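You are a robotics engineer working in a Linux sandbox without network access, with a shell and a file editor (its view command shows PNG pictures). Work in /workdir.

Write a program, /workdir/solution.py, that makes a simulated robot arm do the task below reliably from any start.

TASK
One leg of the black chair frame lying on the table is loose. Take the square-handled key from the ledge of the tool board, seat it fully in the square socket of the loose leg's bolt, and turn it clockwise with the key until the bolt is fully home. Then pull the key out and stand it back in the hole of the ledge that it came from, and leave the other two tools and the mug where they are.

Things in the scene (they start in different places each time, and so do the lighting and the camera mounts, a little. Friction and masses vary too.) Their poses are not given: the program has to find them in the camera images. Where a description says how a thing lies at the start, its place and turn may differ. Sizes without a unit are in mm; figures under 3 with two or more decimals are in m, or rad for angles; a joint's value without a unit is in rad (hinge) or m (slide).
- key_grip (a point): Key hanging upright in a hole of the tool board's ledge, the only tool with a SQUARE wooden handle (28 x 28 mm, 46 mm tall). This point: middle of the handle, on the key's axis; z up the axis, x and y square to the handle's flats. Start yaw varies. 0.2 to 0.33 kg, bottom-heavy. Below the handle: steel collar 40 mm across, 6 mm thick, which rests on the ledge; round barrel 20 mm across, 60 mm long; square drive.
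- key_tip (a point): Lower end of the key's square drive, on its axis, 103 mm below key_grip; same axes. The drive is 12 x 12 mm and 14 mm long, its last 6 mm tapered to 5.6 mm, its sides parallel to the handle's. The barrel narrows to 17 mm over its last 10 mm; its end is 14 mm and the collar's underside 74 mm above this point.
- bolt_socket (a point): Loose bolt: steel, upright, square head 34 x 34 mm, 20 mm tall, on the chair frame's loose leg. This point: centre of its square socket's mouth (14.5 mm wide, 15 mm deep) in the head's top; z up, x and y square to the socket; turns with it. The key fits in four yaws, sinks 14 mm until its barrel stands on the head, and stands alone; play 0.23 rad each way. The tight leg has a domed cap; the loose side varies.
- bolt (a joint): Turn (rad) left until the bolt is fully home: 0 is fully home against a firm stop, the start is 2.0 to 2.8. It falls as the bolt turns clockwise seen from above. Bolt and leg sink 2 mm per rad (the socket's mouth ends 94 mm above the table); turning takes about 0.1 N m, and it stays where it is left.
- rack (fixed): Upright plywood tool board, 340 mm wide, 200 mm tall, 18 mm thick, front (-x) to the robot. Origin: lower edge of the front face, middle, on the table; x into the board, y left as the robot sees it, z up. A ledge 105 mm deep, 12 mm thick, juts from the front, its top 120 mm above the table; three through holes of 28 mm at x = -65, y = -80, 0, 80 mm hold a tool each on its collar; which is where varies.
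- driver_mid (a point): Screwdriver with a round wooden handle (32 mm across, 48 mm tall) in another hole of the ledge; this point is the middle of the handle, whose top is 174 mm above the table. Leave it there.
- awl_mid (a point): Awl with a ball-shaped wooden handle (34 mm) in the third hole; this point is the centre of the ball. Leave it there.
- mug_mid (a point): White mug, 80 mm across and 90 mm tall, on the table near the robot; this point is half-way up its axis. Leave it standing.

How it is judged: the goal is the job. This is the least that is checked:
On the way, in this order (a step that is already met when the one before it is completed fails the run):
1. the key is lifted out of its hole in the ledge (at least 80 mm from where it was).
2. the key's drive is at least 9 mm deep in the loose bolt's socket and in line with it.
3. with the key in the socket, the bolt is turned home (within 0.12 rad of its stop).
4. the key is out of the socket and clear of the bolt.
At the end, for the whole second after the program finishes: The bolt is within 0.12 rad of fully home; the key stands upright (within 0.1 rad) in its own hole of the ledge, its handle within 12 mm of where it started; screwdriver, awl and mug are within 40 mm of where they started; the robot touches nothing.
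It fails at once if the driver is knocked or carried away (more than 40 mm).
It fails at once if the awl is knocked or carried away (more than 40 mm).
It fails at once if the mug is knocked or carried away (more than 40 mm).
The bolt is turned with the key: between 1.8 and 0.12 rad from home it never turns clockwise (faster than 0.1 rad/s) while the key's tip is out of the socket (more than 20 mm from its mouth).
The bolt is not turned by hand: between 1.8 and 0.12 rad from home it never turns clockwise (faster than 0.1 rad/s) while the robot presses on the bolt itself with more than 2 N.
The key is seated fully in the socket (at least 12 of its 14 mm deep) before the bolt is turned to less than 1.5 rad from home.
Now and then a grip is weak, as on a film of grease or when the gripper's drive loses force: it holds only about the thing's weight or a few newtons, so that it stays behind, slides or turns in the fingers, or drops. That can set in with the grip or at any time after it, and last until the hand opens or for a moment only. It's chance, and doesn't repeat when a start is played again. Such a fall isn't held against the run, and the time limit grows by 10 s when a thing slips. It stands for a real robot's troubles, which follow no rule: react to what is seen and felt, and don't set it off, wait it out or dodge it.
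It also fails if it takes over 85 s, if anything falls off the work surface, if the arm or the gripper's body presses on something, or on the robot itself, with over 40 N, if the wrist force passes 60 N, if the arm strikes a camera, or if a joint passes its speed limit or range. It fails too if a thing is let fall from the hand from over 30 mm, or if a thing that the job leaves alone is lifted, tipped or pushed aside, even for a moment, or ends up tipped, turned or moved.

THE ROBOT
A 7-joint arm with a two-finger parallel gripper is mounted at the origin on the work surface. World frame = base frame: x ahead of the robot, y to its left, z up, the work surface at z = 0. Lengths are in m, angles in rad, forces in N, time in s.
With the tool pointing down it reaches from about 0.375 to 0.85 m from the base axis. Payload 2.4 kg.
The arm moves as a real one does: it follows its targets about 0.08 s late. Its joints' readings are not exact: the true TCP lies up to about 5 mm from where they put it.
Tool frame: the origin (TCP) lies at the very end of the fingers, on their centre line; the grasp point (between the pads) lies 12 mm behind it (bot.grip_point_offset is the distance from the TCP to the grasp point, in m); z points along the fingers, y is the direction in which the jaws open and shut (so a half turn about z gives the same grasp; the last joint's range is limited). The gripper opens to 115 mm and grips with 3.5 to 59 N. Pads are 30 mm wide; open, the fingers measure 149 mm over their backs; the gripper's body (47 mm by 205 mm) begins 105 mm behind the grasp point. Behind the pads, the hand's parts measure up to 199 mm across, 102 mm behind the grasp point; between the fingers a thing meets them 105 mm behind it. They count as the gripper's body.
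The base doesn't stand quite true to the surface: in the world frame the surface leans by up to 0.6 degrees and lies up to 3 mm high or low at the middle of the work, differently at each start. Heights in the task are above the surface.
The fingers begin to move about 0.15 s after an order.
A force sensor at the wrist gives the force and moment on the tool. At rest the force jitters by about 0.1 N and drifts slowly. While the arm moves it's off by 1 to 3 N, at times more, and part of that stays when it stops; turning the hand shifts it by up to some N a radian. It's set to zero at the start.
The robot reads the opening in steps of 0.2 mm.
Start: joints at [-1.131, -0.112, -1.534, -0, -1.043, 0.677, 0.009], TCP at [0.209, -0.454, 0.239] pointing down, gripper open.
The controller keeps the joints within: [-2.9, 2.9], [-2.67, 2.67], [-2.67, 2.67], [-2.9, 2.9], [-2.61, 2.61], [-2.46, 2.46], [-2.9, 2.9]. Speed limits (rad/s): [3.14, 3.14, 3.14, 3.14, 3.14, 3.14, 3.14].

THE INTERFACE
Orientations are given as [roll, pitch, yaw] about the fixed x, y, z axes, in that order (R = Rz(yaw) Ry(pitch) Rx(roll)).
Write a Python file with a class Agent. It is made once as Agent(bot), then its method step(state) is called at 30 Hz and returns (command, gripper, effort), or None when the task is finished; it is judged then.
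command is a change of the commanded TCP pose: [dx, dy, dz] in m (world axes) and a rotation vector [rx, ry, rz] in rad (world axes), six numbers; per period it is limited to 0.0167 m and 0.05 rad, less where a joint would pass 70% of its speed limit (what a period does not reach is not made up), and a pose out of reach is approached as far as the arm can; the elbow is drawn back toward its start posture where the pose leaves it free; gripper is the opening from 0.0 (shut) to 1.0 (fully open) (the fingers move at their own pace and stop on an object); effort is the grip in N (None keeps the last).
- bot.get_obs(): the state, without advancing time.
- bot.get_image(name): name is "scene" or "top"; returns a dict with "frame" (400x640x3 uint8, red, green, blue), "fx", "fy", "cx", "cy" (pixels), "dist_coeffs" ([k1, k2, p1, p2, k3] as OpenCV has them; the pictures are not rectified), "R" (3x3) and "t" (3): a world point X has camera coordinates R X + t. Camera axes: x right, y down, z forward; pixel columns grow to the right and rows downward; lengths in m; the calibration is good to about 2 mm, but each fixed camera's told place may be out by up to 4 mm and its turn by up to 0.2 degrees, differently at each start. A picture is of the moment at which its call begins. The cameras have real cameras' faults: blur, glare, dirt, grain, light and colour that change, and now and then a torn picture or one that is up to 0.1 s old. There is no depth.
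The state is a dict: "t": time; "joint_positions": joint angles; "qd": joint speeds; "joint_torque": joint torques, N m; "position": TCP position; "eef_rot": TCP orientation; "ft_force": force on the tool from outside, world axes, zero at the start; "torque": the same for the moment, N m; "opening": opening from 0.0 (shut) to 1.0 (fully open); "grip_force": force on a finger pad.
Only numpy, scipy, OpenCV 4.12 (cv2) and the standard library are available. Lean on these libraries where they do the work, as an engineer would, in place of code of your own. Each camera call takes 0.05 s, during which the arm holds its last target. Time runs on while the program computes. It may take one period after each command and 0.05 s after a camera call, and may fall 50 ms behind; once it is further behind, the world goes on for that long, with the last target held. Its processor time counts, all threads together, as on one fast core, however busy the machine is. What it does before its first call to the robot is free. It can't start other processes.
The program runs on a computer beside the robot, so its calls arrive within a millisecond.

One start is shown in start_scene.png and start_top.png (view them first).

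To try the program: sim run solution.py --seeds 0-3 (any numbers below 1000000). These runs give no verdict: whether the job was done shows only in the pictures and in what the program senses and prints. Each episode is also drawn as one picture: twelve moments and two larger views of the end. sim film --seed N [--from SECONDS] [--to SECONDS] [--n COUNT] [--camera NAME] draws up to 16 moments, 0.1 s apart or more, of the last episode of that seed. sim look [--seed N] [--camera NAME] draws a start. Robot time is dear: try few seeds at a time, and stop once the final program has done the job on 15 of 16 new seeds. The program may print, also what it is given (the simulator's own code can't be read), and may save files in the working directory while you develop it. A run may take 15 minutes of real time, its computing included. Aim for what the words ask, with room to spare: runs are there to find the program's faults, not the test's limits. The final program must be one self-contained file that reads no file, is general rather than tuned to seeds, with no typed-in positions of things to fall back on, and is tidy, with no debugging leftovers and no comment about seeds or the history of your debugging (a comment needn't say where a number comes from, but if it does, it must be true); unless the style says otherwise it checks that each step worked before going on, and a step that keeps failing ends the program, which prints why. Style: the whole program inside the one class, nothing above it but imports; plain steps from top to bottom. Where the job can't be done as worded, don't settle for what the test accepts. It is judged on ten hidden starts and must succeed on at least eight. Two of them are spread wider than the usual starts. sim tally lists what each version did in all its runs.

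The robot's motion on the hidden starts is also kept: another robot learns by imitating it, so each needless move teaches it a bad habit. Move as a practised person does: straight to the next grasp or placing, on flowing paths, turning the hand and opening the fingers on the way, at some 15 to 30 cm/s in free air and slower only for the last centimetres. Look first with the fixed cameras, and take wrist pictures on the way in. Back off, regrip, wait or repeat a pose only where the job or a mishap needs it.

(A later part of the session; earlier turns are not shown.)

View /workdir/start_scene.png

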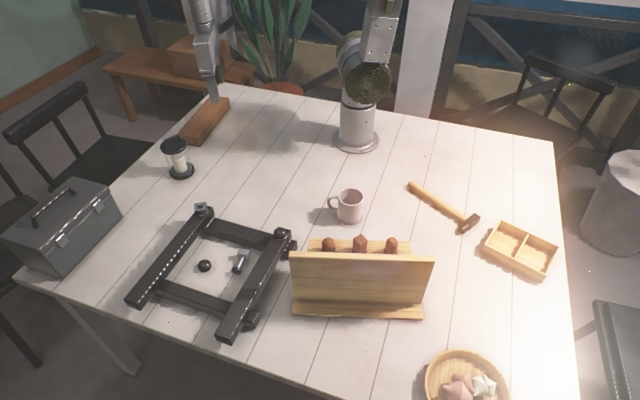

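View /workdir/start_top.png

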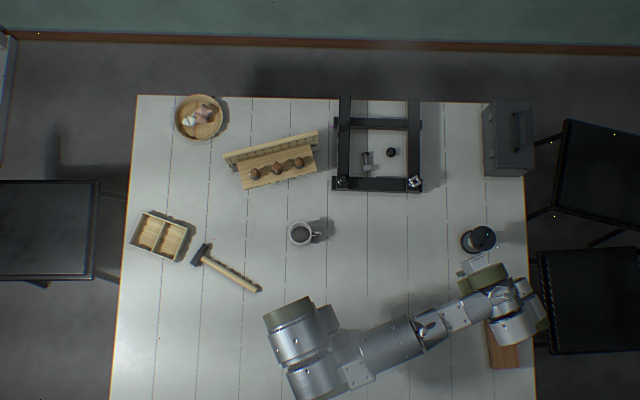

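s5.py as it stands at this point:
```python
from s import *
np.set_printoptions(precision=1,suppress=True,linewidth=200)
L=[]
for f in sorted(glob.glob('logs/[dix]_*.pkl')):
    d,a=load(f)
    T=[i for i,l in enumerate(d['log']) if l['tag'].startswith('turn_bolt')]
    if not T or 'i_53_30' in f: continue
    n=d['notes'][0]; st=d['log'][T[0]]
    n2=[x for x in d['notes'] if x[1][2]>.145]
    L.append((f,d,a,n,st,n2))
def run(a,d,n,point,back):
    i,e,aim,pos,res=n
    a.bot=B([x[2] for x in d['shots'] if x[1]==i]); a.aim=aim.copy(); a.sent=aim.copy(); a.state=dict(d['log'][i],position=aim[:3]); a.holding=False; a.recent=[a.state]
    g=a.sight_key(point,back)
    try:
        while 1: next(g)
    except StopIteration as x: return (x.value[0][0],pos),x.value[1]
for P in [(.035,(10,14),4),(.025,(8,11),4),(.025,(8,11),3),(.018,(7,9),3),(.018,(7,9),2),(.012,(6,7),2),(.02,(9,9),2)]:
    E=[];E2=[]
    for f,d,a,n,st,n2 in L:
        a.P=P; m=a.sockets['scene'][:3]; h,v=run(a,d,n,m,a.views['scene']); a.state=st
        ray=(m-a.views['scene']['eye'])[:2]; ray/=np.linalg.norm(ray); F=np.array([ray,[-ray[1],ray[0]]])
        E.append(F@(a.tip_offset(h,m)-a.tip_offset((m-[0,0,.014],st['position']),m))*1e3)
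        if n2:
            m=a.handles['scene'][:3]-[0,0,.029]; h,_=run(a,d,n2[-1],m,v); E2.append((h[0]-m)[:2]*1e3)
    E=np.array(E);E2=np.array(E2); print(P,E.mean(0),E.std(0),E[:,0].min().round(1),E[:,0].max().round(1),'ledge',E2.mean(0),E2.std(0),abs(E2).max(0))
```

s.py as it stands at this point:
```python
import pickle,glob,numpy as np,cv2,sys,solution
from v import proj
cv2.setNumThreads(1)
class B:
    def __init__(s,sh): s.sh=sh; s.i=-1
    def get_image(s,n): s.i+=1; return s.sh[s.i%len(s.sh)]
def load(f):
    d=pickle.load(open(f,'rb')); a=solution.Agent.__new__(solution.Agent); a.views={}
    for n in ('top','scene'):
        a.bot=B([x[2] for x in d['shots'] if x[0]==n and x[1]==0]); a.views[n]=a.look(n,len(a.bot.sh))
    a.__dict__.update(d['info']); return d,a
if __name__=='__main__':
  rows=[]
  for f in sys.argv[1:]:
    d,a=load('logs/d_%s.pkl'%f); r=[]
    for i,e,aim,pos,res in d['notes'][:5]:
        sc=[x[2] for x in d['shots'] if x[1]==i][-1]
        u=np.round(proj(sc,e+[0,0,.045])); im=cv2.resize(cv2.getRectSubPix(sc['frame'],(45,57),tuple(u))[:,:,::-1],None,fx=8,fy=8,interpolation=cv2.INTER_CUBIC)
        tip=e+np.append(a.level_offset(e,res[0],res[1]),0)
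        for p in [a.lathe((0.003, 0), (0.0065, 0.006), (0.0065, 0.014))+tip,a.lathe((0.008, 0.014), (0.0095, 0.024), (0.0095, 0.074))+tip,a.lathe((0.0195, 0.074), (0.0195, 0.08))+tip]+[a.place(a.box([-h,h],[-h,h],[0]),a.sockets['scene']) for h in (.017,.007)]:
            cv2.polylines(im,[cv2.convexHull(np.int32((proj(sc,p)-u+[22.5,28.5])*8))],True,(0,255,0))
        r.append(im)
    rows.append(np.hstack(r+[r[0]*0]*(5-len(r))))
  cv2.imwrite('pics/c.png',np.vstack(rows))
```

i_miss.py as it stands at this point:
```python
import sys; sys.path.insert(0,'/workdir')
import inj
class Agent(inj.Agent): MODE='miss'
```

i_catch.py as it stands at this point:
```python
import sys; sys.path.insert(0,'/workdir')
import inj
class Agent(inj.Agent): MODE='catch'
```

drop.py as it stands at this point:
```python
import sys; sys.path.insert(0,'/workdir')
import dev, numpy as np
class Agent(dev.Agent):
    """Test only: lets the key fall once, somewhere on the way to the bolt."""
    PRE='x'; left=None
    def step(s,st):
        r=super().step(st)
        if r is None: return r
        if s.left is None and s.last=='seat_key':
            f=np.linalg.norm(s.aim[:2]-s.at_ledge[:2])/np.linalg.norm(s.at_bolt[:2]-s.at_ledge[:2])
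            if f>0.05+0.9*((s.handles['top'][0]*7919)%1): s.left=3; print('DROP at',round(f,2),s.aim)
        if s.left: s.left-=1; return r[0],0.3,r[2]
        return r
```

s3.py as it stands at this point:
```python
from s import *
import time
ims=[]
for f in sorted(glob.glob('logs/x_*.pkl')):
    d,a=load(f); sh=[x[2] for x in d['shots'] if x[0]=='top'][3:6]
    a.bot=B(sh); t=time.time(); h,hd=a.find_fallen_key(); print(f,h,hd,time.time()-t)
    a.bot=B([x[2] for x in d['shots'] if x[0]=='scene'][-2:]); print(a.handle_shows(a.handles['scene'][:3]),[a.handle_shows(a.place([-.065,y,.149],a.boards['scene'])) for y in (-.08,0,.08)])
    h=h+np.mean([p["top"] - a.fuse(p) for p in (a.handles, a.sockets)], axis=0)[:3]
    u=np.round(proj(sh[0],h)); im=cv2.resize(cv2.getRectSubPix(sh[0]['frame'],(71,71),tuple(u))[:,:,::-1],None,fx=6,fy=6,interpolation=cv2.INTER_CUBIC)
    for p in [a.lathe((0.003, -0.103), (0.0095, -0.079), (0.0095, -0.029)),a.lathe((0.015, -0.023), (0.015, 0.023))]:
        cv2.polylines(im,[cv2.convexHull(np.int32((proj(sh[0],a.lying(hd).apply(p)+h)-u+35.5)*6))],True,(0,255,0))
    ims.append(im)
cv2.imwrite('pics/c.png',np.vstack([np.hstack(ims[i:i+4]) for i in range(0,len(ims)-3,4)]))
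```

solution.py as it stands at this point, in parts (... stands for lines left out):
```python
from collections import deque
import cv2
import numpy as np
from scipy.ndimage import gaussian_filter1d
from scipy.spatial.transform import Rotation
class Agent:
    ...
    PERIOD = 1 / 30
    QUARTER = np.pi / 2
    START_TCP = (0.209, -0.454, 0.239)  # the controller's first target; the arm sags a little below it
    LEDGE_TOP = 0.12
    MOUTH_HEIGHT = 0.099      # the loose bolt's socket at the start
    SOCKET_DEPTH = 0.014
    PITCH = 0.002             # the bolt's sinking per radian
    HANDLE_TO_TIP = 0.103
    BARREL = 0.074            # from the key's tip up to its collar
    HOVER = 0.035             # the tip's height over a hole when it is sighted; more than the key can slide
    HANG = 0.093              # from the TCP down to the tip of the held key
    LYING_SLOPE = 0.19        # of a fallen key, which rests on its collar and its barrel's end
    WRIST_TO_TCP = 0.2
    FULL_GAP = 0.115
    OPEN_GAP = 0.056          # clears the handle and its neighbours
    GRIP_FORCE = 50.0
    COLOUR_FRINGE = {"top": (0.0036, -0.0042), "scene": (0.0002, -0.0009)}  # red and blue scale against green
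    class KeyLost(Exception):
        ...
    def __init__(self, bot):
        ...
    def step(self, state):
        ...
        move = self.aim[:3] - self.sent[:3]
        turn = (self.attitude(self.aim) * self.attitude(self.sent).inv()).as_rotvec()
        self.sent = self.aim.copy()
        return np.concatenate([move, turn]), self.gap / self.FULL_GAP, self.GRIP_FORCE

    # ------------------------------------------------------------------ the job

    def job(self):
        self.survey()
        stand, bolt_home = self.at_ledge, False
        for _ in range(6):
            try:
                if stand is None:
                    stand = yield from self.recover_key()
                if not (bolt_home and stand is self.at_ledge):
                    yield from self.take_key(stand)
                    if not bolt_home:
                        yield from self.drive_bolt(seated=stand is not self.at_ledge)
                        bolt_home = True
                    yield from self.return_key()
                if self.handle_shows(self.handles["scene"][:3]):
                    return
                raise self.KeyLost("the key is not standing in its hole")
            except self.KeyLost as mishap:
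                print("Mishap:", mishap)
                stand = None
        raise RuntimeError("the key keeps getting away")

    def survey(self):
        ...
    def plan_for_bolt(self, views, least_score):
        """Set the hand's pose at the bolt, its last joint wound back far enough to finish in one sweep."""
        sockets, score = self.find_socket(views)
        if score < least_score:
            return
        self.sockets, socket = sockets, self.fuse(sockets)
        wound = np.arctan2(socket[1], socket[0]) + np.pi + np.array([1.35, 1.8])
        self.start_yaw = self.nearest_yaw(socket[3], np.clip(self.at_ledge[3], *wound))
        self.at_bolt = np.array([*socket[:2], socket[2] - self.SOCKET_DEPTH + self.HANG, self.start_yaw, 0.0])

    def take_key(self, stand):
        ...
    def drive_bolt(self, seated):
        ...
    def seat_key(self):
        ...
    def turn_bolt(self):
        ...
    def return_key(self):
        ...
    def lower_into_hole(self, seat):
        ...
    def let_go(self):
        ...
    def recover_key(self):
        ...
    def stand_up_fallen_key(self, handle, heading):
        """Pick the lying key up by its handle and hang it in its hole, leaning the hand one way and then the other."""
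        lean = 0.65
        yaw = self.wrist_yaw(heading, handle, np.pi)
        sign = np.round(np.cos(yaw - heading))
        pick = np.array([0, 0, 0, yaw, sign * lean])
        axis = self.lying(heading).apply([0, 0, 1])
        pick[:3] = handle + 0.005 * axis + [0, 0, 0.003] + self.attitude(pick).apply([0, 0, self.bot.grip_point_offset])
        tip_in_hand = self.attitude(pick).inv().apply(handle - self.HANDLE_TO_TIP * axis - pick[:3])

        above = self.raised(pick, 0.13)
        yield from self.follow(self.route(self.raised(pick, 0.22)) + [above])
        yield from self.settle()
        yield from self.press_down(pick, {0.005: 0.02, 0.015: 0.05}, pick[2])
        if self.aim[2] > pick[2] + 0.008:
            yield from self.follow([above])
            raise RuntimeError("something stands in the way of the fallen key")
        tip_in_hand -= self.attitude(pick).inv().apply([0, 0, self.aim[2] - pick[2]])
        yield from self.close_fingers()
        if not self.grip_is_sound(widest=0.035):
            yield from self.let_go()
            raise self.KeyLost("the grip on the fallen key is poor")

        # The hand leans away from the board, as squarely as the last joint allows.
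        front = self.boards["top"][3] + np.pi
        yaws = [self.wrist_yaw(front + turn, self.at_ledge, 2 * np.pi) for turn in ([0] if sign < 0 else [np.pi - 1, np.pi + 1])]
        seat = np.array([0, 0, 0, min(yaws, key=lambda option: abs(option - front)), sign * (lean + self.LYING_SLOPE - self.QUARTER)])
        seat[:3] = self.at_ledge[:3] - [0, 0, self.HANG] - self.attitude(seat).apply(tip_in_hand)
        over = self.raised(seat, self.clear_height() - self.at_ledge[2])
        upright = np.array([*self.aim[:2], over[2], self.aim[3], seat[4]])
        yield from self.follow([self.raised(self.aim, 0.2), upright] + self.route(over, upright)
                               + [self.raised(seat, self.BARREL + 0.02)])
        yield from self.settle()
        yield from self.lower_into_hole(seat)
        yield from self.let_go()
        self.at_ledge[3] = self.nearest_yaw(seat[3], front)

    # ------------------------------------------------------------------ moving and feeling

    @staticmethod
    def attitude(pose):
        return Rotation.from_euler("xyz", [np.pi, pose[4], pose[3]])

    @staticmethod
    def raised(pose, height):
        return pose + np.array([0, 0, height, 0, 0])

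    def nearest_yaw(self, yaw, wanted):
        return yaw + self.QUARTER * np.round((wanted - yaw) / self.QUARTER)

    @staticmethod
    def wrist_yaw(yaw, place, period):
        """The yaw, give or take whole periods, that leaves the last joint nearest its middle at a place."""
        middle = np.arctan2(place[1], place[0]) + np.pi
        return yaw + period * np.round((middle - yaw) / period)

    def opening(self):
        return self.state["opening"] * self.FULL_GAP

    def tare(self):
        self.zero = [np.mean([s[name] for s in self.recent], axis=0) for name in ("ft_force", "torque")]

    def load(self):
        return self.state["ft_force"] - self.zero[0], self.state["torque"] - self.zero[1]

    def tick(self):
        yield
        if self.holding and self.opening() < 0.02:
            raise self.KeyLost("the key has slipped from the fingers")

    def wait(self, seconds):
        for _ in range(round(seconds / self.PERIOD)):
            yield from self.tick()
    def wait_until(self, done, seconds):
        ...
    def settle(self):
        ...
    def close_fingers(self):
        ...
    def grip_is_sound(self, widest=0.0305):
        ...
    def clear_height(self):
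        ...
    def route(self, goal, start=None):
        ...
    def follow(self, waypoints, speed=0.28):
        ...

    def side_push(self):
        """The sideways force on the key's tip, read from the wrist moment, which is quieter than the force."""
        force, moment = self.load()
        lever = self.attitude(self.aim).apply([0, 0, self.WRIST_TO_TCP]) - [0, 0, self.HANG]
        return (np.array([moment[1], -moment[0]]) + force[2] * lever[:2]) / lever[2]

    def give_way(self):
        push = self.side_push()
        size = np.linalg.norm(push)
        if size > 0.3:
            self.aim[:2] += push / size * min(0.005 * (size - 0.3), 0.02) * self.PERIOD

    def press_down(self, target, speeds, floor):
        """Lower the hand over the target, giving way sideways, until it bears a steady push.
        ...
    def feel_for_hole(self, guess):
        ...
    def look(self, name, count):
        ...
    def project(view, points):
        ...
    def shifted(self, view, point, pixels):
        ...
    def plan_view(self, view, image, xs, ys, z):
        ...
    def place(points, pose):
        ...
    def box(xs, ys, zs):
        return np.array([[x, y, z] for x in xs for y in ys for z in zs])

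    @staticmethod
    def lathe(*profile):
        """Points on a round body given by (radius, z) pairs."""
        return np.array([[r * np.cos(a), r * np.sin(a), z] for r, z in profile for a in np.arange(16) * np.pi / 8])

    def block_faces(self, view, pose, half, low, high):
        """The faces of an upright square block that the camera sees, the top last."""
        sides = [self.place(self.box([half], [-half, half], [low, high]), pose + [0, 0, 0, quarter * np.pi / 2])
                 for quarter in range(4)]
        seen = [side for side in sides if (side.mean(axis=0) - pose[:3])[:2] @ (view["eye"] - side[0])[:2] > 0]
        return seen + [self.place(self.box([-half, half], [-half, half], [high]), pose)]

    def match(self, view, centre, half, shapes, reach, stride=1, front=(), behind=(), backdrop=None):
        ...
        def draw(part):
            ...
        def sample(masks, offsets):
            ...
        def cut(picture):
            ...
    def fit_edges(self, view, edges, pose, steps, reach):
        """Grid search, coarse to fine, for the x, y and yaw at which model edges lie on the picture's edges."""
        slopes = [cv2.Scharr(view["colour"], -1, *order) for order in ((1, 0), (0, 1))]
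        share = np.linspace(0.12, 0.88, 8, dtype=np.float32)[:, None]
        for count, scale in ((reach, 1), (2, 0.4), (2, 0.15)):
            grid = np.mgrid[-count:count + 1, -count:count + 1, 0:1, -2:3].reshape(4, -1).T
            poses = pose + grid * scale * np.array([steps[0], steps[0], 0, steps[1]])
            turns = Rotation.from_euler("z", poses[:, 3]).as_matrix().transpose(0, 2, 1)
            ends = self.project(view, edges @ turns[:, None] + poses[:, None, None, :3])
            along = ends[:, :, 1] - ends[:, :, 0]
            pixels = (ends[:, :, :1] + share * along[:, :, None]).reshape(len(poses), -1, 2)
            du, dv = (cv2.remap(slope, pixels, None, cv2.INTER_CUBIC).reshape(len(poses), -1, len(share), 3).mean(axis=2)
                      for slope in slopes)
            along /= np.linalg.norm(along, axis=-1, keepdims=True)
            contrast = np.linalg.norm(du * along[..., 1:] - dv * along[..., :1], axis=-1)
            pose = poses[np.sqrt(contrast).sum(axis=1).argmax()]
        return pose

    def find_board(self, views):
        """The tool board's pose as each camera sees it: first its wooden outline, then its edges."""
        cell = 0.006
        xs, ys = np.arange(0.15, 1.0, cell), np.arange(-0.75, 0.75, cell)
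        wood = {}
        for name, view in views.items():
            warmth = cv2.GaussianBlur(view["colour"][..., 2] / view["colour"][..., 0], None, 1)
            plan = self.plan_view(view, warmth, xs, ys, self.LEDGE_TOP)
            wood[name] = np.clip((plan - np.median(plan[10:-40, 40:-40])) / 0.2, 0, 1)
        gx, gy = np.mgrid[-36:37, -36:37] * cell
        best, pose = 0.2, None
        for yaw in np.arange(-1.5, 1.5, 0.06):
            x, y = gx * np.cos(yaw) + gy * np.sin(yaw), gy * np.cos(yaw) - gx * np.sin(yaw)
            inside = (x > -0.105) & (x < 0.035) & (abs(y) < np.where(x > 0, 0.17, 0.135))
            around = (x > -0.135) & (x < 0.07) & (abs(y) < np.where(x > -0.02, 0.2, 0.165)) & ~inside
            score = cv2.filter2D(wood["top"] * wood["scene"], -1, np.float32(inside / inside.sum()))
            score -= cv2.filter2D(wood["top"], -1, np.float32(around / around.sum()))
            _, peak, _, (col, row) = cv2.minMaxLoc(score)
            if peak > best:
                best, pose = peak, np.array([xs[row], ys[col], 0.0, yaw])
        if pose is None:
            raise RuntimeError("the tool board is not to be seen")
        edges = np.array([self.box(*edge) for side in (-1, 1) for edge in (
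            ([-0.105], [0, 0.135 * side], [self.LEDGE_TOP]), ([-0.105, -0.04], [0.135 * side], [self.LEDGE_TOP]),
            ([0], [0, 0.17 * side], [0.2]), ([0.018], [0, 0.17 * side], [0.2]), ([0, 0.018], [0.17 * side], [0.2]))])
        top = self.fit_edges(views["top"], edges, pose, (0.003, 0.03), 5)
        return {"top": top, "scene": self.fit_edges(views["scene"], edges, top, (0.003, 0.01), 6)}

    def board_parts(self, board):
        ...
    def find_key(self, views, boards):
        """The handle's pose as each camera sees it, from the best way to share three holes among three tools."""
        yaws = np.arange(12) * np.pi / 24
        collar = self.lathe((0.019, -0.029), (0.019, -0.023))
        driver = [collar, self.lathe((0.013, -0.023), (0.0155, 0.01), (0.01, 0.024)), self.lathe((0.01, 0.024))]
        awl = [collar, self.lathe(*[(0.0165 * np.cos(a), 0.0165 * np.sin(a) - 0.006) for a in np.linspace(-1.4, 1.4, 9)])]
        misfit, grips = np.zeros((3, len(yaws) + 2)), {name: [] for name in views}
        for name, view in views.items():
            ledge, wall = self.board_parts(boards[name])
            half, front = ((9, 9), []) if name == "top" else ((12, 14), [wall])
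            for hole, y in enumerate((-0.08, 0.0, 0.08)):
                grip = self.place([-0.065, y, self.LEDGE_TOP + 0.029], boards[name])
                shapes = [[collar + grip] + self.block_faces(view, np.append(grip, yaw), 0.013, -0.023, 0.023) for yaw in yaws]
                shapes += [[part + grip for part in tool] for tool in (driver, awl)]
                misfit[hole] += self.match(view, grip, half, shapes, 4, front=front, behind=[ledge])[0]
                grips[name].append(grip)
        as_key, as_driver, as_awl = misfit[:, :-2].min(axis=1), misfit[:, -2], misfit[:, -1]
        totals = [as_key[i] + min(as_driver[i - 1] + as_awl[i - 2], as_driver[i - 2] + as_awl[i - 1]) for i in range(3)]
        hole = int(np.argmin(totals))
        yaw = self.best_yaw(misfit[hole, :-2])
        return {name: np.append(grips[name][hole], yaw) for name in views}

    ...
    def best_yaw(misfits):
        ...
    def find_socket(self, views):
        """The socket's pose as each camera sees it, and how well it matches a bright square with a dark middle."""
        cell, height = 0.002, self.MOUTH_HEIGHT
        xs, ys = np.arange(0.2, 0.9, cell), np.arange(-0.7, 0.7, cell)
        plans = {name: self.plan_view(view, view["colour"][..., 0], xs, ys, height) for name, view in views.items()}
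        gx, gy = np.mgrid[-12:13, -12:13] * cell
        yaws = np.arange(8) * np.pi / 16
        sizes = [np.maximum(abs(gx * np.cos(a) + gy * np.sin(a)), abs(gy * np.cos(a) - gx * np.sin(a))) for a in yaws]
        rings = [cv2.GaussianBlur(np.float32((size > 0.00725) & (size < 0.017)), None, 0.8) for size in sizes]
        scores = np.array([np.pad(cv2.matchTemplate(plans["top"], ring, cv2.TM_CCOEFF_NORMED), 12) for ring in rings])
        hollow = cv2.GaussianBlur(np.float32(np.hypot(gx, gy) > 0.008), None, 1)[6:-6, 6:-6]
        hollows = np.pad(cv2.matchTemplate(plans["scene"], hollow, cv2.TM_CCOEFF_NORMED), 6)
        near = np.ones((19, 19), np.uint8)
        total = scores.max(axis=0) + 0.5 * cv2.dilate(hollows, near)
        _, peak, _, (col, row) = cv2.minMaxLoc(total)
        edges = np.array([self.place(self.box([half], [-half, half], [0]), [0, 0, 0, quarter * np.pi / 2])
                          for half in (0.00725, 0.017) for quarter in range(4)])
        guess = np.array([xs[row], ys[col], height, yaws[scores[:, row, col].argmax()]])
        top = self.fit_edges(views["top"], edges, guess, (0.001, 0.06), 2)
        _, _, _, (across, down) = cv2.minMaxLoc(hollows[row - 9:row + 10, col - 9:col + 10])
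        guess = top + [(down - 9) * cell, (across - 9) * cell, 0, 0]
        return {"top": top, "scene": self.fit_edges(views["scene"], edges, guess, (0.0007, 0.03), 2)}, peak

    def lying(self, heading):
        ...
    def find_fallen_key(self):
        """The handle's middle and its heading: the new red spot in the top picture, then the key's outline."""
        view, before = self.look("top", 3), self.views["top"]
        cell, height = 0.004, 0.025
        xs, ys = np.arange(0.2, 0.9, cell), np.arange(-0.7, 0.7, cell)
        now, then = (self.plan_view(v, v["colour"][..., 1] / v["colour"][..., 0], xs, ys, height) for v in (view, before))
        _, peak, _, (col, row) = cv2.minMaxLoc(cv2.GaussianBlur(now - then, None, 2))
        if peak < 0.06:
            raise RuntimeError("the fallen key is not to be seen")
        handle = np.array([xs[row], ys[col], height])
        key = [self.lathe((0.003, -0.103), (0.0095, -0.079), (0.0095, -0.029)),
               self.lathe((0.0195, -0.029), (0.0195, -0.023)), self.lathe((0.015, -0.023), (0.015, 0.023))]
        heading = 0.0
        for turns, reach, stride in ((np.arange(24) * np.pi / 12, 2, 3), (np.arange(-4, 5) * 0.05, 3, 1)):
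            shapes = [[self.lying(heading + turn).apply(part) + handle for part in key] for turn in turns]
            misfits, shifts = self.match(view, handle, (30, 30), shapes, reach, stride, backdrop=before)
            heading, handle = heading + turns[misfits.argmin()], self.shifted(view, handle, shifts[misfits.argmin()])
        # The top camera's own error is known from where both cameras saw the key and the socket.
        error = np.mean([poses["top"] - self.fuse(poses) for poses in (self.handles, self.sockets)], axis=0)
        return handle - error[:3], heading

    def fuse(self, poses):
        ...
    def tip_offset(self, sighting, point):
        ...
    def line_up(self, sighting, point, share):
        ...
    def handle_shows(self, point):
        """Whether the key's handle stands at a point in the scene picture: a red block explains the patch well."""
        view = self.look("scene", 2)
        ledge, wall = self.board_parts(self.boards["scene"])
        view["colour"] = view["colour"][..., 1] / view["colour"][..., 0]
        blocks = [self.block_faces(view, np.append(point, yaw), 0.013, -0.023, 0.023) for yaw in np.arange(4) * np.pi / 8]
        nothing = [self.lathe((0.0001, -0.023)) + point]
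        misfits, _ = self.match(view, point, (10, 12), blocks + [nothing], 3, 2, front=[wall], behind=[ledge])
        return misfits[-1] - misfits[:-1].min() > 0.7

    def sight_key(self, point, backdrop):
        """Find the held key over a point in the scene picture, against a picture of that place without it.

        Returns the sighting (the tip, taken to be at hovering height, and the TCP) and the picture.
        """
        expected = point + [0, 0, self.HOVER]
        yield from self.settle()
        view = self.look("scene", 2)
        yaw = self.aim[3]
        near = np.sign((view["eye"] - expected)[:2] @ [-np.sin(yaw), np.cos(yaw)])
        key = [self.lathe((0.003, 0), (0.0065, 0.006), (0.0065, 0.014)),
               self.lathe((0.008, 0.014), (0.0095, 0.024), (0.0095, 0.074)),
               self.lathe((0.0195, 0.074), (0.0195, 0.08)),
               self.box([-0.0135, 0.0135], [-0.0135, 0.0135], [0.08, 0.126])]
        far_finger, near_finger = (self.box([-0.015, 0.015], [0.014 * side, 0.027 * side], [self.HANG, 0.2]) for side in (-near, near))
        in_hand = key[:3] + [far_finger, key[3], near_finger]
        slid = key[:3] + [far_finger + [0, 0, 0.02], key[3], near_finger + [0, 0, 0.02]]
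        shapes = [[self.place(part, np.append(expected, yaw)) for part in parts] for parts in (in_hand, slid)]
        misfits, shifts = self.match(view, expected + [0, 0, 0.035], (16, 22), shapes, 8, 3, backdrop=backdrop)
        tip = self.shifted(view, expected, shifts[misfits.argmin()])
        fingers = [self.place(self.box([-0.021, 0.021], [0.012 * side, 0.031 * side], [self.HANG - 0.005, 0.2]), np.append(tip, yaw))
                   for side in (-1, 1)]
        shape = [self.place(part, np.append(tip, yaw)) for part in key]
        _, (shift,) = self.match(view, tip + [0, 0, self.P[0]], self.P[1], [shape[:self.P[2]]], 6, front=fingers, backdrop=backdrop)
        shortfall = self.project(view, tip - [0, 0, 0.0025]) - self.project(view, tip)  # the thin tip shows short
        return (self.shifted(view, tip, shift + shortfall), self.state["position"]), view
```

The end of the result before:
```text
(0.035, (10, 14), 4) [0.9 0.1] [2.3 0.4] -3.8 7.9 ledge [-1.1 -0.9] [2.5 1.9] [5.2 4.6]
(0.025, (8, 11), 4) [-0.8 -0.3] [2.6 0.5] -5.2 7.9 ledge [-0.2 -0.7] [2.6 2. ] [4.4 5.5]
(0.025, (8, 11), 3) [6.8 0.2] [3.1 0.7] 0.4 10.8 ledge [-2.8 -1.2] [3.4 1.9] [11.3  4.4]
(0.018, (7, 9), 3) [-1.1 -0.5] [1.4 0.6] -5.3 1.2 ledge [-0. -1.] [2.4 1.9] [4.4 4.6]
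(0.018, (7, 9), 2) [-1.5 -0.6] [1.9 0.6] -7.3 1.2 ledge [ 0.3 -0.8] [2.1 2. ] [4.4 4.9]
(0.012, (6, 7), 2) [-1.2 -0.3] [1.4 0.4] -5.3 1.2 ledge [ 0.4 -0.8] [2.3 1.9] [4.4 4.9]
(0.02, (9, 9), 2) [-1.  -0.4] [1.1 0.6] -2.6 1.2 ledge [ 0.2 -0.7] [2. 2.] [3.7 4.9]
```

```bash
cd /workdir; python3 - <<'E'
s=open('solution.py').read()
i=s.index("        fingers = [self.place"); j=s.index("        shortfall = self.project")
s=s[:i]+'''        shank = [self.place(part, np.append(tip, yaw)) for part in key[:2]]
        _, (shift,) = self.match(view, tip + [0, 0, self.P[0]], self.P[1], [shank], 6, backdrop=backdrop)
'''+s[j:]
s=s.replace("tip - [0, 0, 0.0025]","tip - [0, 0, 0.0017]")
open('solution.py','w').write(s)
E
sed -i 's/^for P in .*/for P in [(.02,(9,9)),(.015,(9,8)),(.012,(8,8)),(.017,(9,9)),(.012,(7,7))]:/' s5.py; OMP_NUM_THREADS=1 python3 s5.py
```

```text
(0.02, (9, 9)) [-0.1 -0.4] [1.1 0.6] -1.7 2.2 ledge [-0.6 -0.9] [2.2 2. ] [4.1 4.8]
(0.015, (9, 8)) [-0.2 -0.4] [1.5 0.5] -4.5 2.2 ledge [-0.4 -0.9] [2.2 2. ] [3.9 4.8]
(0.012, (8, 8)) [-0.2 -0.4] [1.5 0.5] -4.5 2.2 ledge [-0.3 -0.9] [2.3 2. ] [3.9 4.8]
(0.017, (9, 9)) [-0.3 -0.5] [1.4 0.5] -4.5 2.2 ledge [-0.3 -0.9] [2.1 2. ] [3.9 4.8]
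(0.012, (7, 7)) [-0.3 -0.3] [1.4 0.4] -4.5 2.2 ledge [-0.3 -0.9] [2.2 1.9] [3.9 4.8]
```

```bash
cd /workdir; python3 - <<'E'
s=open('solution.py').read()
s=s.replace("tip + [0, 0, self.P[0]], self.P[1]","tip + [0, 0, 0.02], (9, 9)")
open('solution.py','w').write(s)
E
mkdir -p data2; sed "s/'data/'data2/g; s/range(4)/range(3)/" grab.py > grab2.py; sim run grab2.py --seeds 100-131 | tail -1
cat > s6.py <<'E'
from s import *
import re,types
src=open('solution.py').read().replace("        hole = int(np.argmin(totals))","        hole = int(np.argmin(totals)); self.margin=np.sort(totals)[1]-min(totals); self.ym=np.ptp(misfit[hole,:-2])").replace("        if pose is None:","        self.bs=best\n        if pose is None:").replace("cv2.minMaxLoc(total)\n","cv2.minMaxLoc(total); t2=total.copy(); t2[row-12:row+12,col-12:col+12]=0; self.second=t2.max()\n")
M=types.ModuleType('m'); exec(src,M.__dict__)
np.set_printoptions(precision=2,suppress=True,linewidth=200); ims=[]
for f in sorted(glob.glob('data2/*.pkl')):
    d=pickle.load(open(f,'rb')); a=M.Agent.__new__(M.Agent); V={}
    for n in ('top','scene'): a.bot=B(d[n]); V[n]=a.look(n,3)
    a.views=V; b=a.boards=a.find_board(V); k=a.find_key(V,b); s,p=a.find_socket(V); a.bot=B(d['scene'])
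    print(f[6:9],'board %.2f'%a.bs,b['top'][[0,1,3]],'key %.1f %.1f'%(a.margin,a.ym),a.handle_shows(k['scene'][:3]),'bolt %.2f %.2f'%(p,a.second),s['top'][:2],((k['scene']-k['top'])[:2]*1e3).round(),((s['scene']-s['top'])[:2]*1e3).round(),round(s['scene'][3]-s['top'][3],2))
    r=[]
    for n in V:
      for P,h,z in ((k,.014,.023),(s,.017,0)):
        c=d[n][0]; u=np.round(proj(c,P[n][:3]+[0,0,z/2])); im=cv2.resize(cv2.getRectSubPix(np.mean([x['frame'] for x in d[n]],0).astype('f4'),(23,23),tuple(u))[:,:,::-1],None,fx=5,fy=5,interpolation=cv2.INTER_CUBIC); im=np.clip(im*255/np.percentile(im,99),0,255).astype('u1').copy()
        for q in proj(c,a.place(a.box([-h,h],[-h,h],[z]),P[n])): cv2.circle(im,tuple(np.int32((q-u+11.5)*5)),2,(0,255,0),-1)
        r.append(im)
    ims.append(np.hstack(r))
cv2.imwrite('pics/c.png',np.vstack([np.hstack(ims[i:i+4]) for i in range(0,32,4)]))
d,a=load('logs/i_53_18.pkl'); V={}
for n in ('top','scene'): a.bot=B([x[2] for x in d['shots'] if x[0]==n][-2:]); V[n]=a.look(n,2)
s,p=a.find_socket(V); print('home yaw',s['top'][3],'start',a.sockets['top'][3])
xs,ys=np.arange(.35,.8,.002),np.arange(-.45,0,.002); pl=a.plan_view(V['top'],V['top']['colour'][...,0],xs,ys,.06)
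gx,gy=cv2.Scharr(pl,-1,0,1),cv2.Scharr(pl,-1,1,0); z=gx+1j*gy; print('frame yaw',np.angle((z**4/(abs(z)**2+1e-6)).sum())/4)
E
OMP_NUM_THREADS=1 python3 s6.py
```

View /workdir/pics/c.png

```text
32 run
0_2 board 0.80 [0.58 0.2  0.72] key 3.6 3.8 True bolt 1.34 0.97 [ 0.46 -0.29] [5. 2.] [5. 2.] 0.03
10_ board 0.73 [0.56 0.36 0.76] key 3.2 2.7 True bolt 1.30 0.92 [ 0.47 -0.15] [ 4. 14.] [-1. 11.] -0.02
11_ board 0.75 [0.54 0.28 0.74] key 2.9 4.5 True bolt 1.25 0.94 [ 0.52 -0.19] [-1.  9.] [-2.  7.] 0.08
12_ board 0.70 [0.55 0.39 0.21] key 2.7 2.0 True bolt 1.27 0.98 [ 0.43 -0.13] [ 5. 13.] [ 4. 11.] -0.09
13_ board 0.64 [0.62 0.36 0.81] key 3.2 2.9 True bolt 1.28 0.97 [0.58 0.04] [ 4. -6.] [ 3. -7.] -0.08
14_ board 0.83 [0.56 0.19 0.19] key 3.4 3.9 True bolt 1.27 0.97 [ 0.42 -0.31] [-8. -1.] [-5.  0.] 0.05
15_ board 0.77 [0.54 0.22 0.5 ] key 2.3 2.3 True bolt 1.32 0.94 [ 0.51 -0.31] [ 6. -4.] [ 3. -4.] 0.04
16_ board 0.49 [0.64 0.19 0.63] key 4.5 4.4 True bolt 1.28 0.94 [ 0.45 -0.4 ] [ 2. -0.] [ 2. -1.] -0.02
17_ board 0.75 [0.66 0.23 0.18] key 4.0 4.2 True bolt 1.34 0.92 [ 0.55 -0.37] [ 0. -4.] [ 4. -2.] 0.06
18_ board 0.34 [0.65 0.27 0.82] key 3.8 3.6 True bolt 1.28 0.99 [ 0.48 -0.26] [ 1. -2.] [6. 0.] -0.09
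19_ board 0.68 [0.65 0.29 0.25] key 6.5 7.1 True bolt 1.31 0.94 [0.61 0.08] [-0. -8.] [  0. -10.] -0.05
1_2 board 0.68 [0.72 0.25 0.14] key 4.4 5.5 True bolt 1.30 0.95 [ 0.53 -0.4 ] [-4. -5.] [ 0. -1.] 0.05
20_ board 0.74 [0.64 0.26 0.67] key 2.4 1.8 True bolt 1.32 0.97 [ 0.43 -0.2 ] [7. 6.] [1. 7.] 0.02
21_ board 0.79 [0.56 0.18 0.58] key 4.0 4.1 True bolt 1.32 0.94 [ 0.44 -0.33] [ 3. 10.] [ 5. 13.] 0.08
22_ board 0.72 [0.62 0.18 0.57] key 3.8 3.0 True bolt 1.29 0.99 [ 0.57 -0.07] [11.  4.] [11.  2.] -0.04
23_ board 0.73 [0.56 0.29 0.59] key 2.3 2.5 True bolt 1.33 0.98 [ 0.58 -0.35] [-7. -4.] [-7. -3.] 0.03
24_ board 0.56 [0.61 0.3  0.6 ] key 3.0 2.4 True bolt 1.36 0.94 [ 0.42 -0.21] [ 4. -2.] [ 4. -0.] 0.08
25_ board 0.79 [0.58 0.28 0.99] key 4.1 2.8 True bolt 1.26 0.98 [ 0.62 -0.04] [-8.  7.] [-6.  6.] -0.09
26_ board 0.80 [0.61 0.18 0.37] key 7.3 6.8 True bolt 1.30 0.96 [ 0.47 -0.09] [4. 8.] [0. 8.] 0.03
27_ board 0.72 [0.56 0.17 0.51] key 4.0 3.6 True bolt 1.38 0.95 [ 0.41 -0.12] [-4. -1.] [-4. -0.] 0.09
28_ board 0.54 [0.65 0.3  0.26] key 4.2 4.6 True bolt 1.32 0.97 [ 0.62 -0.02] [5. 3.] [4. 4.] 0.09
29_ board 0.79 [0.6  0.2  0.72] key 4.0 4.1 True bolt 1.29 1.01 [ 0.43 -0.38] [ 3. -4.] [ 8. -4.] -0.02
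2_2 board 0.54 [0.65 0.18 0.43] key 3.1 4.3 True bolt 1.21 0.94 [ 0.6  -0.18] [  3. -13.] [  2. -11.] 0.03
30_ board 0.71 [0.62 0.22 0.61] key 5.2 4.5 True bolt 1.33 0.91 [ 0.6  -0.02] [12.  5.] [13.  3.] 0.03
31_ board 0.75 [0.62 0.21 0.34] key 5.0 3.8 True bolt 1.23 0.97 [ 0.62 -0.21] [-6. -6.] [-4. -6.] -0.08
3_2 board 0.76 [0.57 0.34 0.64] key 1.6 2.5 True bolt 1.29 0.94 [ 0.58 -0.16] [ 3. 11.] [2. 6.] 0.09
4_2 board 0.71 [0.56 0.38 0.36] key 3.4 3.0 True bolt 1.31 0.98 [ 0.57 -0.38] [-16.  -8.] [-12. -16.] 0.03
5_2 board 0.72 [0.59 0.26 0.51] key 3.5 3.1 True bolt 1.26 0.89 [ 0.53 -0.12] [-2.  2.] [1. 1.] -0.09
6_2 board 0.70 [0.61 0.35 0.85] key 2.8 3.0 True bolt 1.33 0.98 [ 0.53 -0.07] [9. 2.] [9. 1.] 0.06
7_2 board 0.74 [0.65 0.22 0.1 ] key 5.1 4.3 True bolt 1.31 1.01 [ 0.63 -0.27] [6. 8.] [5. 9.] 0.02
8_2 board 0.57 [0.61 0.33 0.53] key 2.7 3.8 True bolt 1.27 0.96 [ 0.55 -0.06] [16.  1.] [13.  5.] 0.08
9_2 board 0.76 [0.57 0.31 0.36] key 3.2 2.2 True bolt 1.31 0.98 [ 0.55 -0.01] [-5.  2.] [-6.  2.] 0.09
home yaw 1.3234467859455343 start 0.32369908169872413
frame yaw -0.21892607
```

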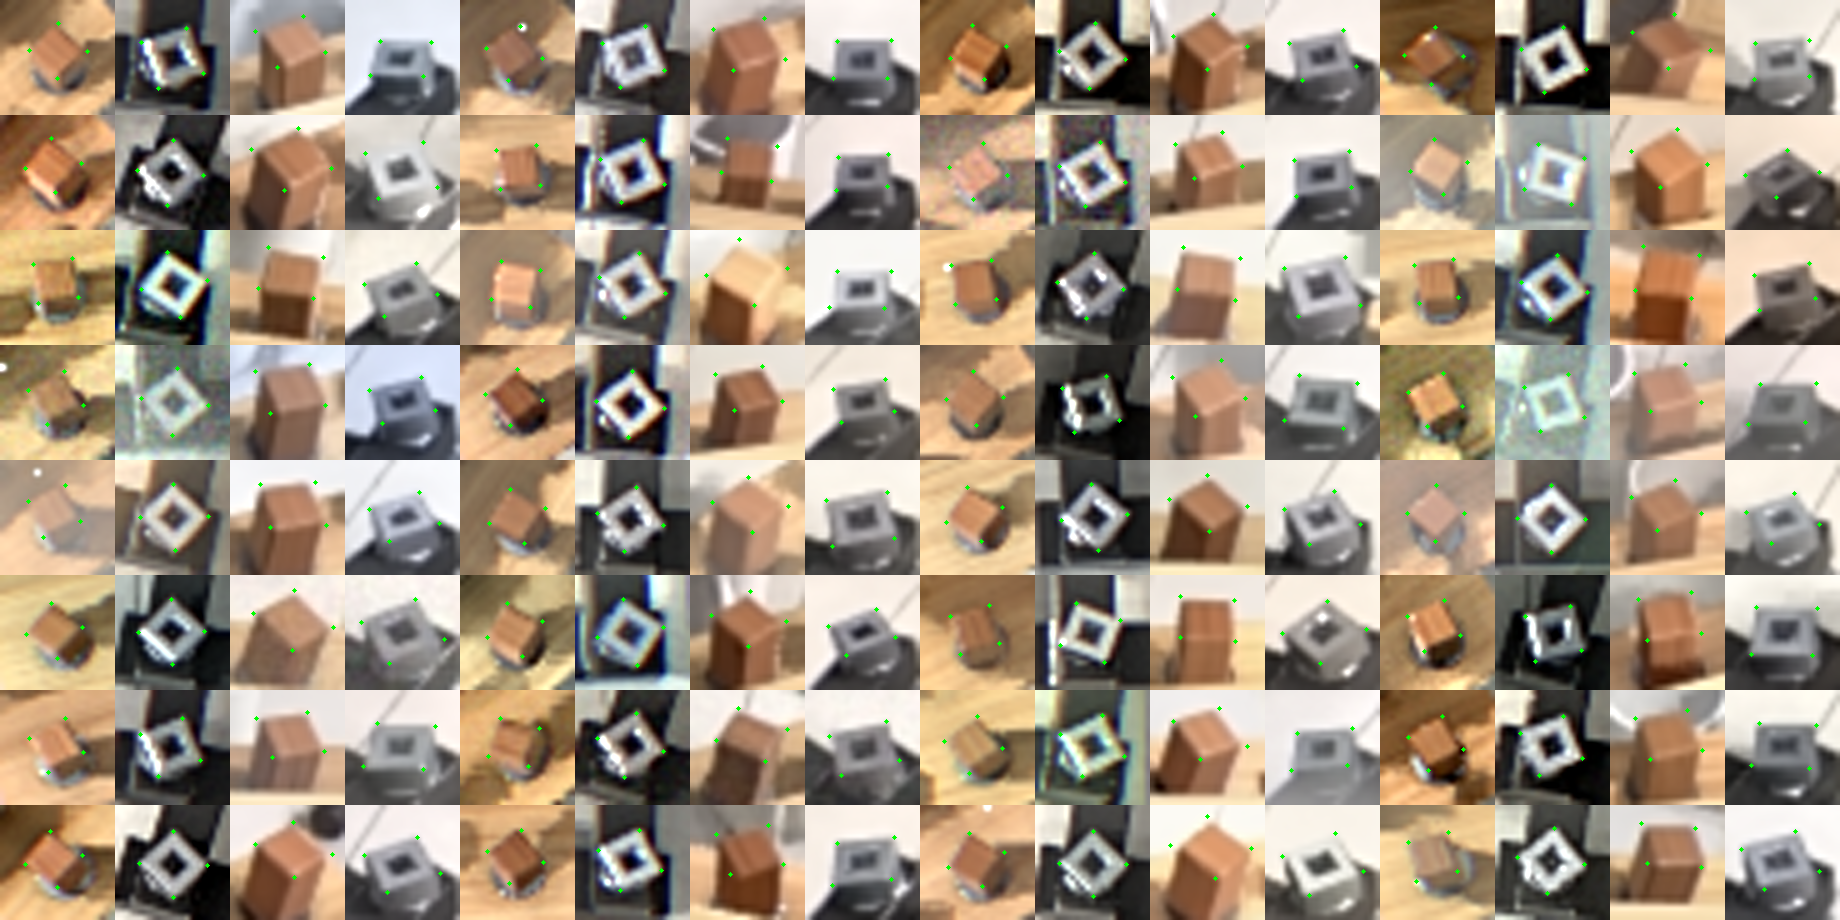

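```bash
cd /workdir; OMP_NUM_THREADS=1 python3 s6.py > before.txt; python3 - <<'E'
s=open('solution.py').read()
def R(a,b):
    global s
    assert a in s,a
    s=s.replace(a,b)
R("40:-40])) / 0.2,","40:-40])) / 0.13,")
R("(0.003, 0.01), 6)","(0.003, 0.01), 8)")
R('''        near = np.ones((19, 19), np.uint8)
''','''        reach = 12  # cells by which the two cameras may disagree
        near = np.ones((2 * reach + 1,) * 2, np.uint8)
''')
R("hollows[row - 9:row + 10, col - 9:col + 10]","np.pad(hollows, reach)[row:, col:][:len(near), :len(near)]")
R("(down - 9) * cell, (across - 9) * cell","(down - reach) * cell, (across - reach) * cell")
R('''                if self.handle_shows(self.handles["scene"][:3]):
                    return
''','''                if self.handle_shows(self.handles["scene"][:3]):
                    print(f"Done: the bolt met its stop after {self.turned:.1f} rad and the key is back in its hole.")
                    return
''')
R('''        yaws = [self.wrist_yaw(front + turn, self.at_ledge, 2 * np.pi) for turn in ([0] if sign < 0 else [np.pi - 1, np.pi + 1])]
        seat = np.array([0, 0, 0, min(yaws, key=lambda option: abs(option - front)), sign * (lean + self.LYING_SLOPE - self.QUARTER)])
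''','''        turns = [0] if sign < 0 else [np.pi - 1, np.pi + 1]
        middle = self.wrist_middle(self.at_ledge)
        yaw = min((self.nearest_yaw(front + turn, middle, 2 * np.pi) for turn in turns), key=lambda y: abs(y - middle))
        seat = np.array([0, 0, 0, yaw, sign * (lean + self.LYING_SLOPE - self.QUARTER)])
''')
R("self.wrist_yaw(heading, handle, np.pi)","self.nearest_yaw(heading, self.wrist_middle(handle), np.pi)")
R("np.arctan2(socket[1], socket[0]) + np.pi + np.array","self.wrist_middle(socket) + np.array")
i=s.index("    def nearest_yaw"); j=s.index("    def opening")
s=s[:i]+'''    @staticmethod
    def nearest_yaw(yaw, wanted, period=QUARTER):
        """The yaw, give or take whole periods, that is nearest the wanted one."""
        return yaw + period * np.round((wanted - yaw) / period)

    @staticmethod
    def wrist_middle(place):
        """The hand's yaw over a place when the last joint is in the middle of its range."""
        return np.arctan2(place[1], place[0]) + np.pi

'''+s[j:]
R('''        pick[:3] = handle + 0.005 * axis + [0, 0, 0.003] + self.attitude''','''        grasp_point = handle + 0.005 * axis + [0, 0, 0.003]  # clear of the collar and of the table
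        pick[:3] = grasp_point + self.attitude''')
R("        np.array([0, 0, 0" if False else "        lean = 0.65\n","        lean = 0.65\n")
R('''[self.lathe((0.003, -0.103)''','''[self.lathe((0.003, -0.103)''')
R('''    def tick(self):
''','''    def tick(self):
        """Let one period pass, watching the grip."""
''')
R('''    def give_way(self):
''','''    def give_way(self):
        """Drift with a sideways push for one period."""
''')
R('''    def job(self):
''','''    def job(self):
        """Take the key, drive the bolt home, put the key back; after a mishap, go on from where the key stands."""
''')
R('''        far_finger, near_finger = (self.box([-0.015, 0.015], [0.014 * side, 0.027 * side], [self.HANG, 0.2]) for side in (-near, near))
''','''        far_finger, near_finger = (self.box([-0.015, 0.015], [0.014 * side, 0.027 * side], [self.HANG, 0.2])
                                   for side in (-near, near))
''')
R('''        misfits, shifts = self.match(view, expected + [0, 0, 0.035], (16, 22)''','''        # First the whole key with the fingers, roughly; then the shank alone, finely.
        misfits, shifts = self.match(view, expected + [0, 0, 0.035], (16, 22)''')
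R('''        awl = [collar, self.lathe(*[(0.0165 * np.cos(a), 0.0165 * np.sin(a) - 0.006) for a in np.linspace(-1.4, 1.4, 9)])]
''','''        ball = [(0.0165 * np.cos(a), 0.0165 * np.sin(a) - 0.006) for a in np.linspace(-1.4, 1.4, 9)]
        awl = [collar, self.lathe(*ball)]
''')
R('''self.block_faces(view, np.append(grip, yaw), 0.013, -0.023, 0.023)''','''self.handle_faces(view, np.append(grip, yaw))''')
R('''self.block_faces(view, np.append(point, yaw), 0.013, -0.023, 0.023)''','''self.handle_faces(view, np.append(point, yaw))''')
R('''    def block_faces(self, view, pose, half, low, high):
        """The faces of an upright square block that the camera sees, the top last."""
''','''    def handle_faces(self, view, pose):
        """The faces of the key's upright handle that the camera sees, the top last."""
        half, low, high = 0.013, -0.023, 0.023
''')
R('''            du, dv = (cv2.remap(slope, pixels, None, cv2.INTER_CUBIC).reshape(len(poses), -1, len(share), 3).mean(axis=2)
                      for slope in slopes)
''','''            du, dv = (cv2.remap(slope, pixels, None, cv2.INTER_CUBIC).reshape(len(poses), len(edges), -1, 3).mean(2)
                      for slope in slopes)
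''')
R('''        now, then = (self.plan_view(v, v["colour"][..., 1] / v["colour"][..., 0], xs, ys, height) for v in (view, before))
''','''        now, then = (self.plan_view(v, v["colour"][..., 1] / v["colour"][..., 0], xs, ys, height)
                     for v in (view, before))
''')
open('solution.py','w').write(s)
E
awk 'length>120{print FNR": "length}' solution.py; OMP_NUM_THREADS=1 python3 s6.py > after.txt; diff <(cut -c1-4,15- before.txt) <(cut -c1-4,15- after.txt); cut -c11-14 after.txt | sort | head -6 | xargs
sim run i_miss.py --seeds 35 | grep -v -e drawn -e '^1 run' -e printed;sim run i_catch.py --seeds 36 | grep -v -e drawn -e '^1 run' -e printed; sim run drop.py --seeds 26 | grep -v -e drawn -e '^1 run' -e printed
```

```text
3c3
< 11_  [0.54 0.28 0.74] key 2.9 4.5 True bolt 1.25 0.94 [ 0.52 -0.19] [-1.  9.] [-2.  7.] 0.08
---
> 11_  [0.54 0.28 0.74] key 2.9 4.5 True bolt 1.25 0.98 [ 0.52 -0.19] [-1.  9.] [-2.  7.] 0.08
7c7
< 15_  [0.54 0.22 0.5 ] key 2.3 2.3 True bolt 1.32 0.94 [ 0.51 -0.31] [ 6. -4.] [ 3. -4.] 0.04
---
> 15_  [0.54 0.22 0.5 ] key 2.3 2.3 True bolt 1.32 0.96 [ 0.51 -0.31] [ 6. -4.] [ 3. -4.] 0.04
9c9
< 17_  [0.66 0.23 0.18] key 4.0 4.2 True bolt 1.34 0.92 [ 0.55 -0.37] [ 0. -4.] [ 4. -2.] 0.06
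---
> 17_  [0.66 0.23 0.18] key 4.0 4.2 True bolt 1.34 0.94 [ 0.55 -0.37] [ 0. -4.] [ 4. -2.] 0.06
12c12
< 1_2  [0.72 0.25 0.14] key 4.4 5.5 True bolt 1.30 0.95 [ 0.53 -0.4 ] [-4. -5.] [ 0. -1.] 0.05
---
> 1_2  [0.72 0.25 0.14] key 4.4 5.5 True bolt 1.30 0.97 [ 0.53 -0.4 ] [-4. -5.] [ 0. -1.] 0.05
14c14
< 21_  [0.56 0.18 0.58] key 4.0 4.1 True bolt 1.32 0.94 [ 0.44 -0.33] [ 3. 10.] [ 5. 13.] 0.08
---
> 21_  [0.56 0.18 0.58] key 4.0 4.1 True bolt 1.32 0.96 [ 0.44 -0.33] [ 3. 10.] [ 5. 13.] 0.08
16c16
< 23_  [0.56 0.29 0.59] key 2.3 2.5 True bolt 1.33 0.98 [ 0.58 -0.35] [-7. -4.] [-7. -3.] 0.03
---
> 23_  [0.56 0.29 0.59] key 2.3 2.5 True bolt 1.33 1.00 [ 0.58 -0.35] [-7. -4.] [-7. -3.] 0.03
20c20
< 27_  [0.56 0.17 0.51] key 4.0 3.6 True bolt 1.38 0.95 [ 0.41 -0.12] [-4. -1.] [-4. -0.] 0.09
---
> 27_  [0.56 0.17 0.51] key 4.0 3.6 True bolt 1.38 0.99 [ 0.41 -0.12] [-4. -1.] [-4. -0.] 0.09
23c23
< 2_2  [0.65 0.18 0.43] key 3.1 4.3 True bolt 1.21 0.94 [ 0.6  -0.18] [  3. -13.] [  2. -11.] 0.03
---
> 2_2  [0.65 0.18 0.43] key 3.1 4.3 True bolt 1.21 1.00 [ 0.6  -0.18] [  3. -13.] [  2. -11.] 0.03
31c31
< 8_2  [0.61 0.33 0.53] key 2.7 3.8 True bolt 1.27 0.96 [ 0.55 -0.06] [16.  1.] [13.  5.] 0.08
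---
> 8_2  [0.61 0.33 0.53] key 2.7 3.8 True bolt 1.27 0.99 [ 0.55 -0.06] [16.  1.] [13.  5.] 0.08
-0.2 .323 0.40 0.43 0.54 0.57
seed 35: ran (23.19 s, 0.53 s of it while the program computed)
  peaks (forces smoothed over 0.04 s; joint_speed as a share of its limit): {'wrist_N': 13.65, 'joint_speed': 0.41}
    0.0 take_key; 5.6 seat_key;   sight t=8.8 [-1.7 -1.6] [ 0.5817 -0.0677  0.2269]
    Mishap: the key stands beside the socket
      seat resid(away,side) [ 0.3 -2.6] moved [-0.1 -3.2] z -2.1 seen [2.3 0.5]
    11.8 turn_bolt; 14.6 return_key;   sight t=18.5 [-1.3 -2.3] [0.5321 0.3066 0.248 ]
    Done: the bolt met its stop after 2.8 rad and the key is back in its hole.
    21.8 ; 
     logs/i_53_30.pkl turned 2.7616666666666725 min grip 49.73820626735687 endz [np.float64(-0.0)]
seed 36: ran (25.04 s, 0.47 s of it while the program computed)
  peaks (forces smoothed over 0.04 s; joint_speed as a share of its limit): {'wrist_N': 13.46, 'joint_speed': 0.41}
    0.0 take_key; 5.0 seat_key;   sight t=8.7 [-4.3 -1.1] [ 0.4732 -0.4048  0.2271]
      seat resid(away,side) [-0.7 -0.7] moved [-4.6  1.5] z -0.0 seen [ 3.9 -2.1]
    10.4 turn_bolt; 13.8 return_key;   sight t=18.2 [-3.5 -0.2] [0.515  0.1123 0.2471]
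    Mishap: the key catches on the ledge
    Done: the bolt met its stop after 3.2 rad and the key is back in its hole.
    23.6 ; 
     logs/i_51_10.pkl turned 3.2150000000000087 min grip 49.961233735084534 endz [np.float64(-0.1)]
seed 26: ran (47.69 s, 0.64 s of it while the program computed)
  peaks (forces smoothed over 0.04 s; joint_speed as a share of its limit): {'wrist_N': 13.6, 'joint_speed': 0.5}
    0.0 take_key; 5.8 seat_key; DROP at 0.37 [0.5748 0.0961 0.2922 4.3329 0.    ]
    Mishap: the key has slipped from the fingers
    8.0 recover_key; fallen (array([ 0.5454, -0.0841,  0.0225]), np.float64(4.4505895925855405))
    28.1 take_key; 31.2 seat_key;   sight t=34.7 [0.5 3.7] [ 0.6055 -0.204   0.2245]
      seat resid(away,side) [-0.4  0.1] moved [1.  2.7] z 1.3 seen [-2.7 -2.6]
    36.4 turn_bolt; 39.2 return_key;   sight t=43.0 [1.  1.6] [0.5567 0.2722 0.2454]
    Done: the bolt met its stop after 2.7 rad and the key is back in its hole.
    46.3 ; 
     logs/x_55_26.pkl turned 2.7350000000000056 min grip 0.0 endz [np.float64(0.1)]
```

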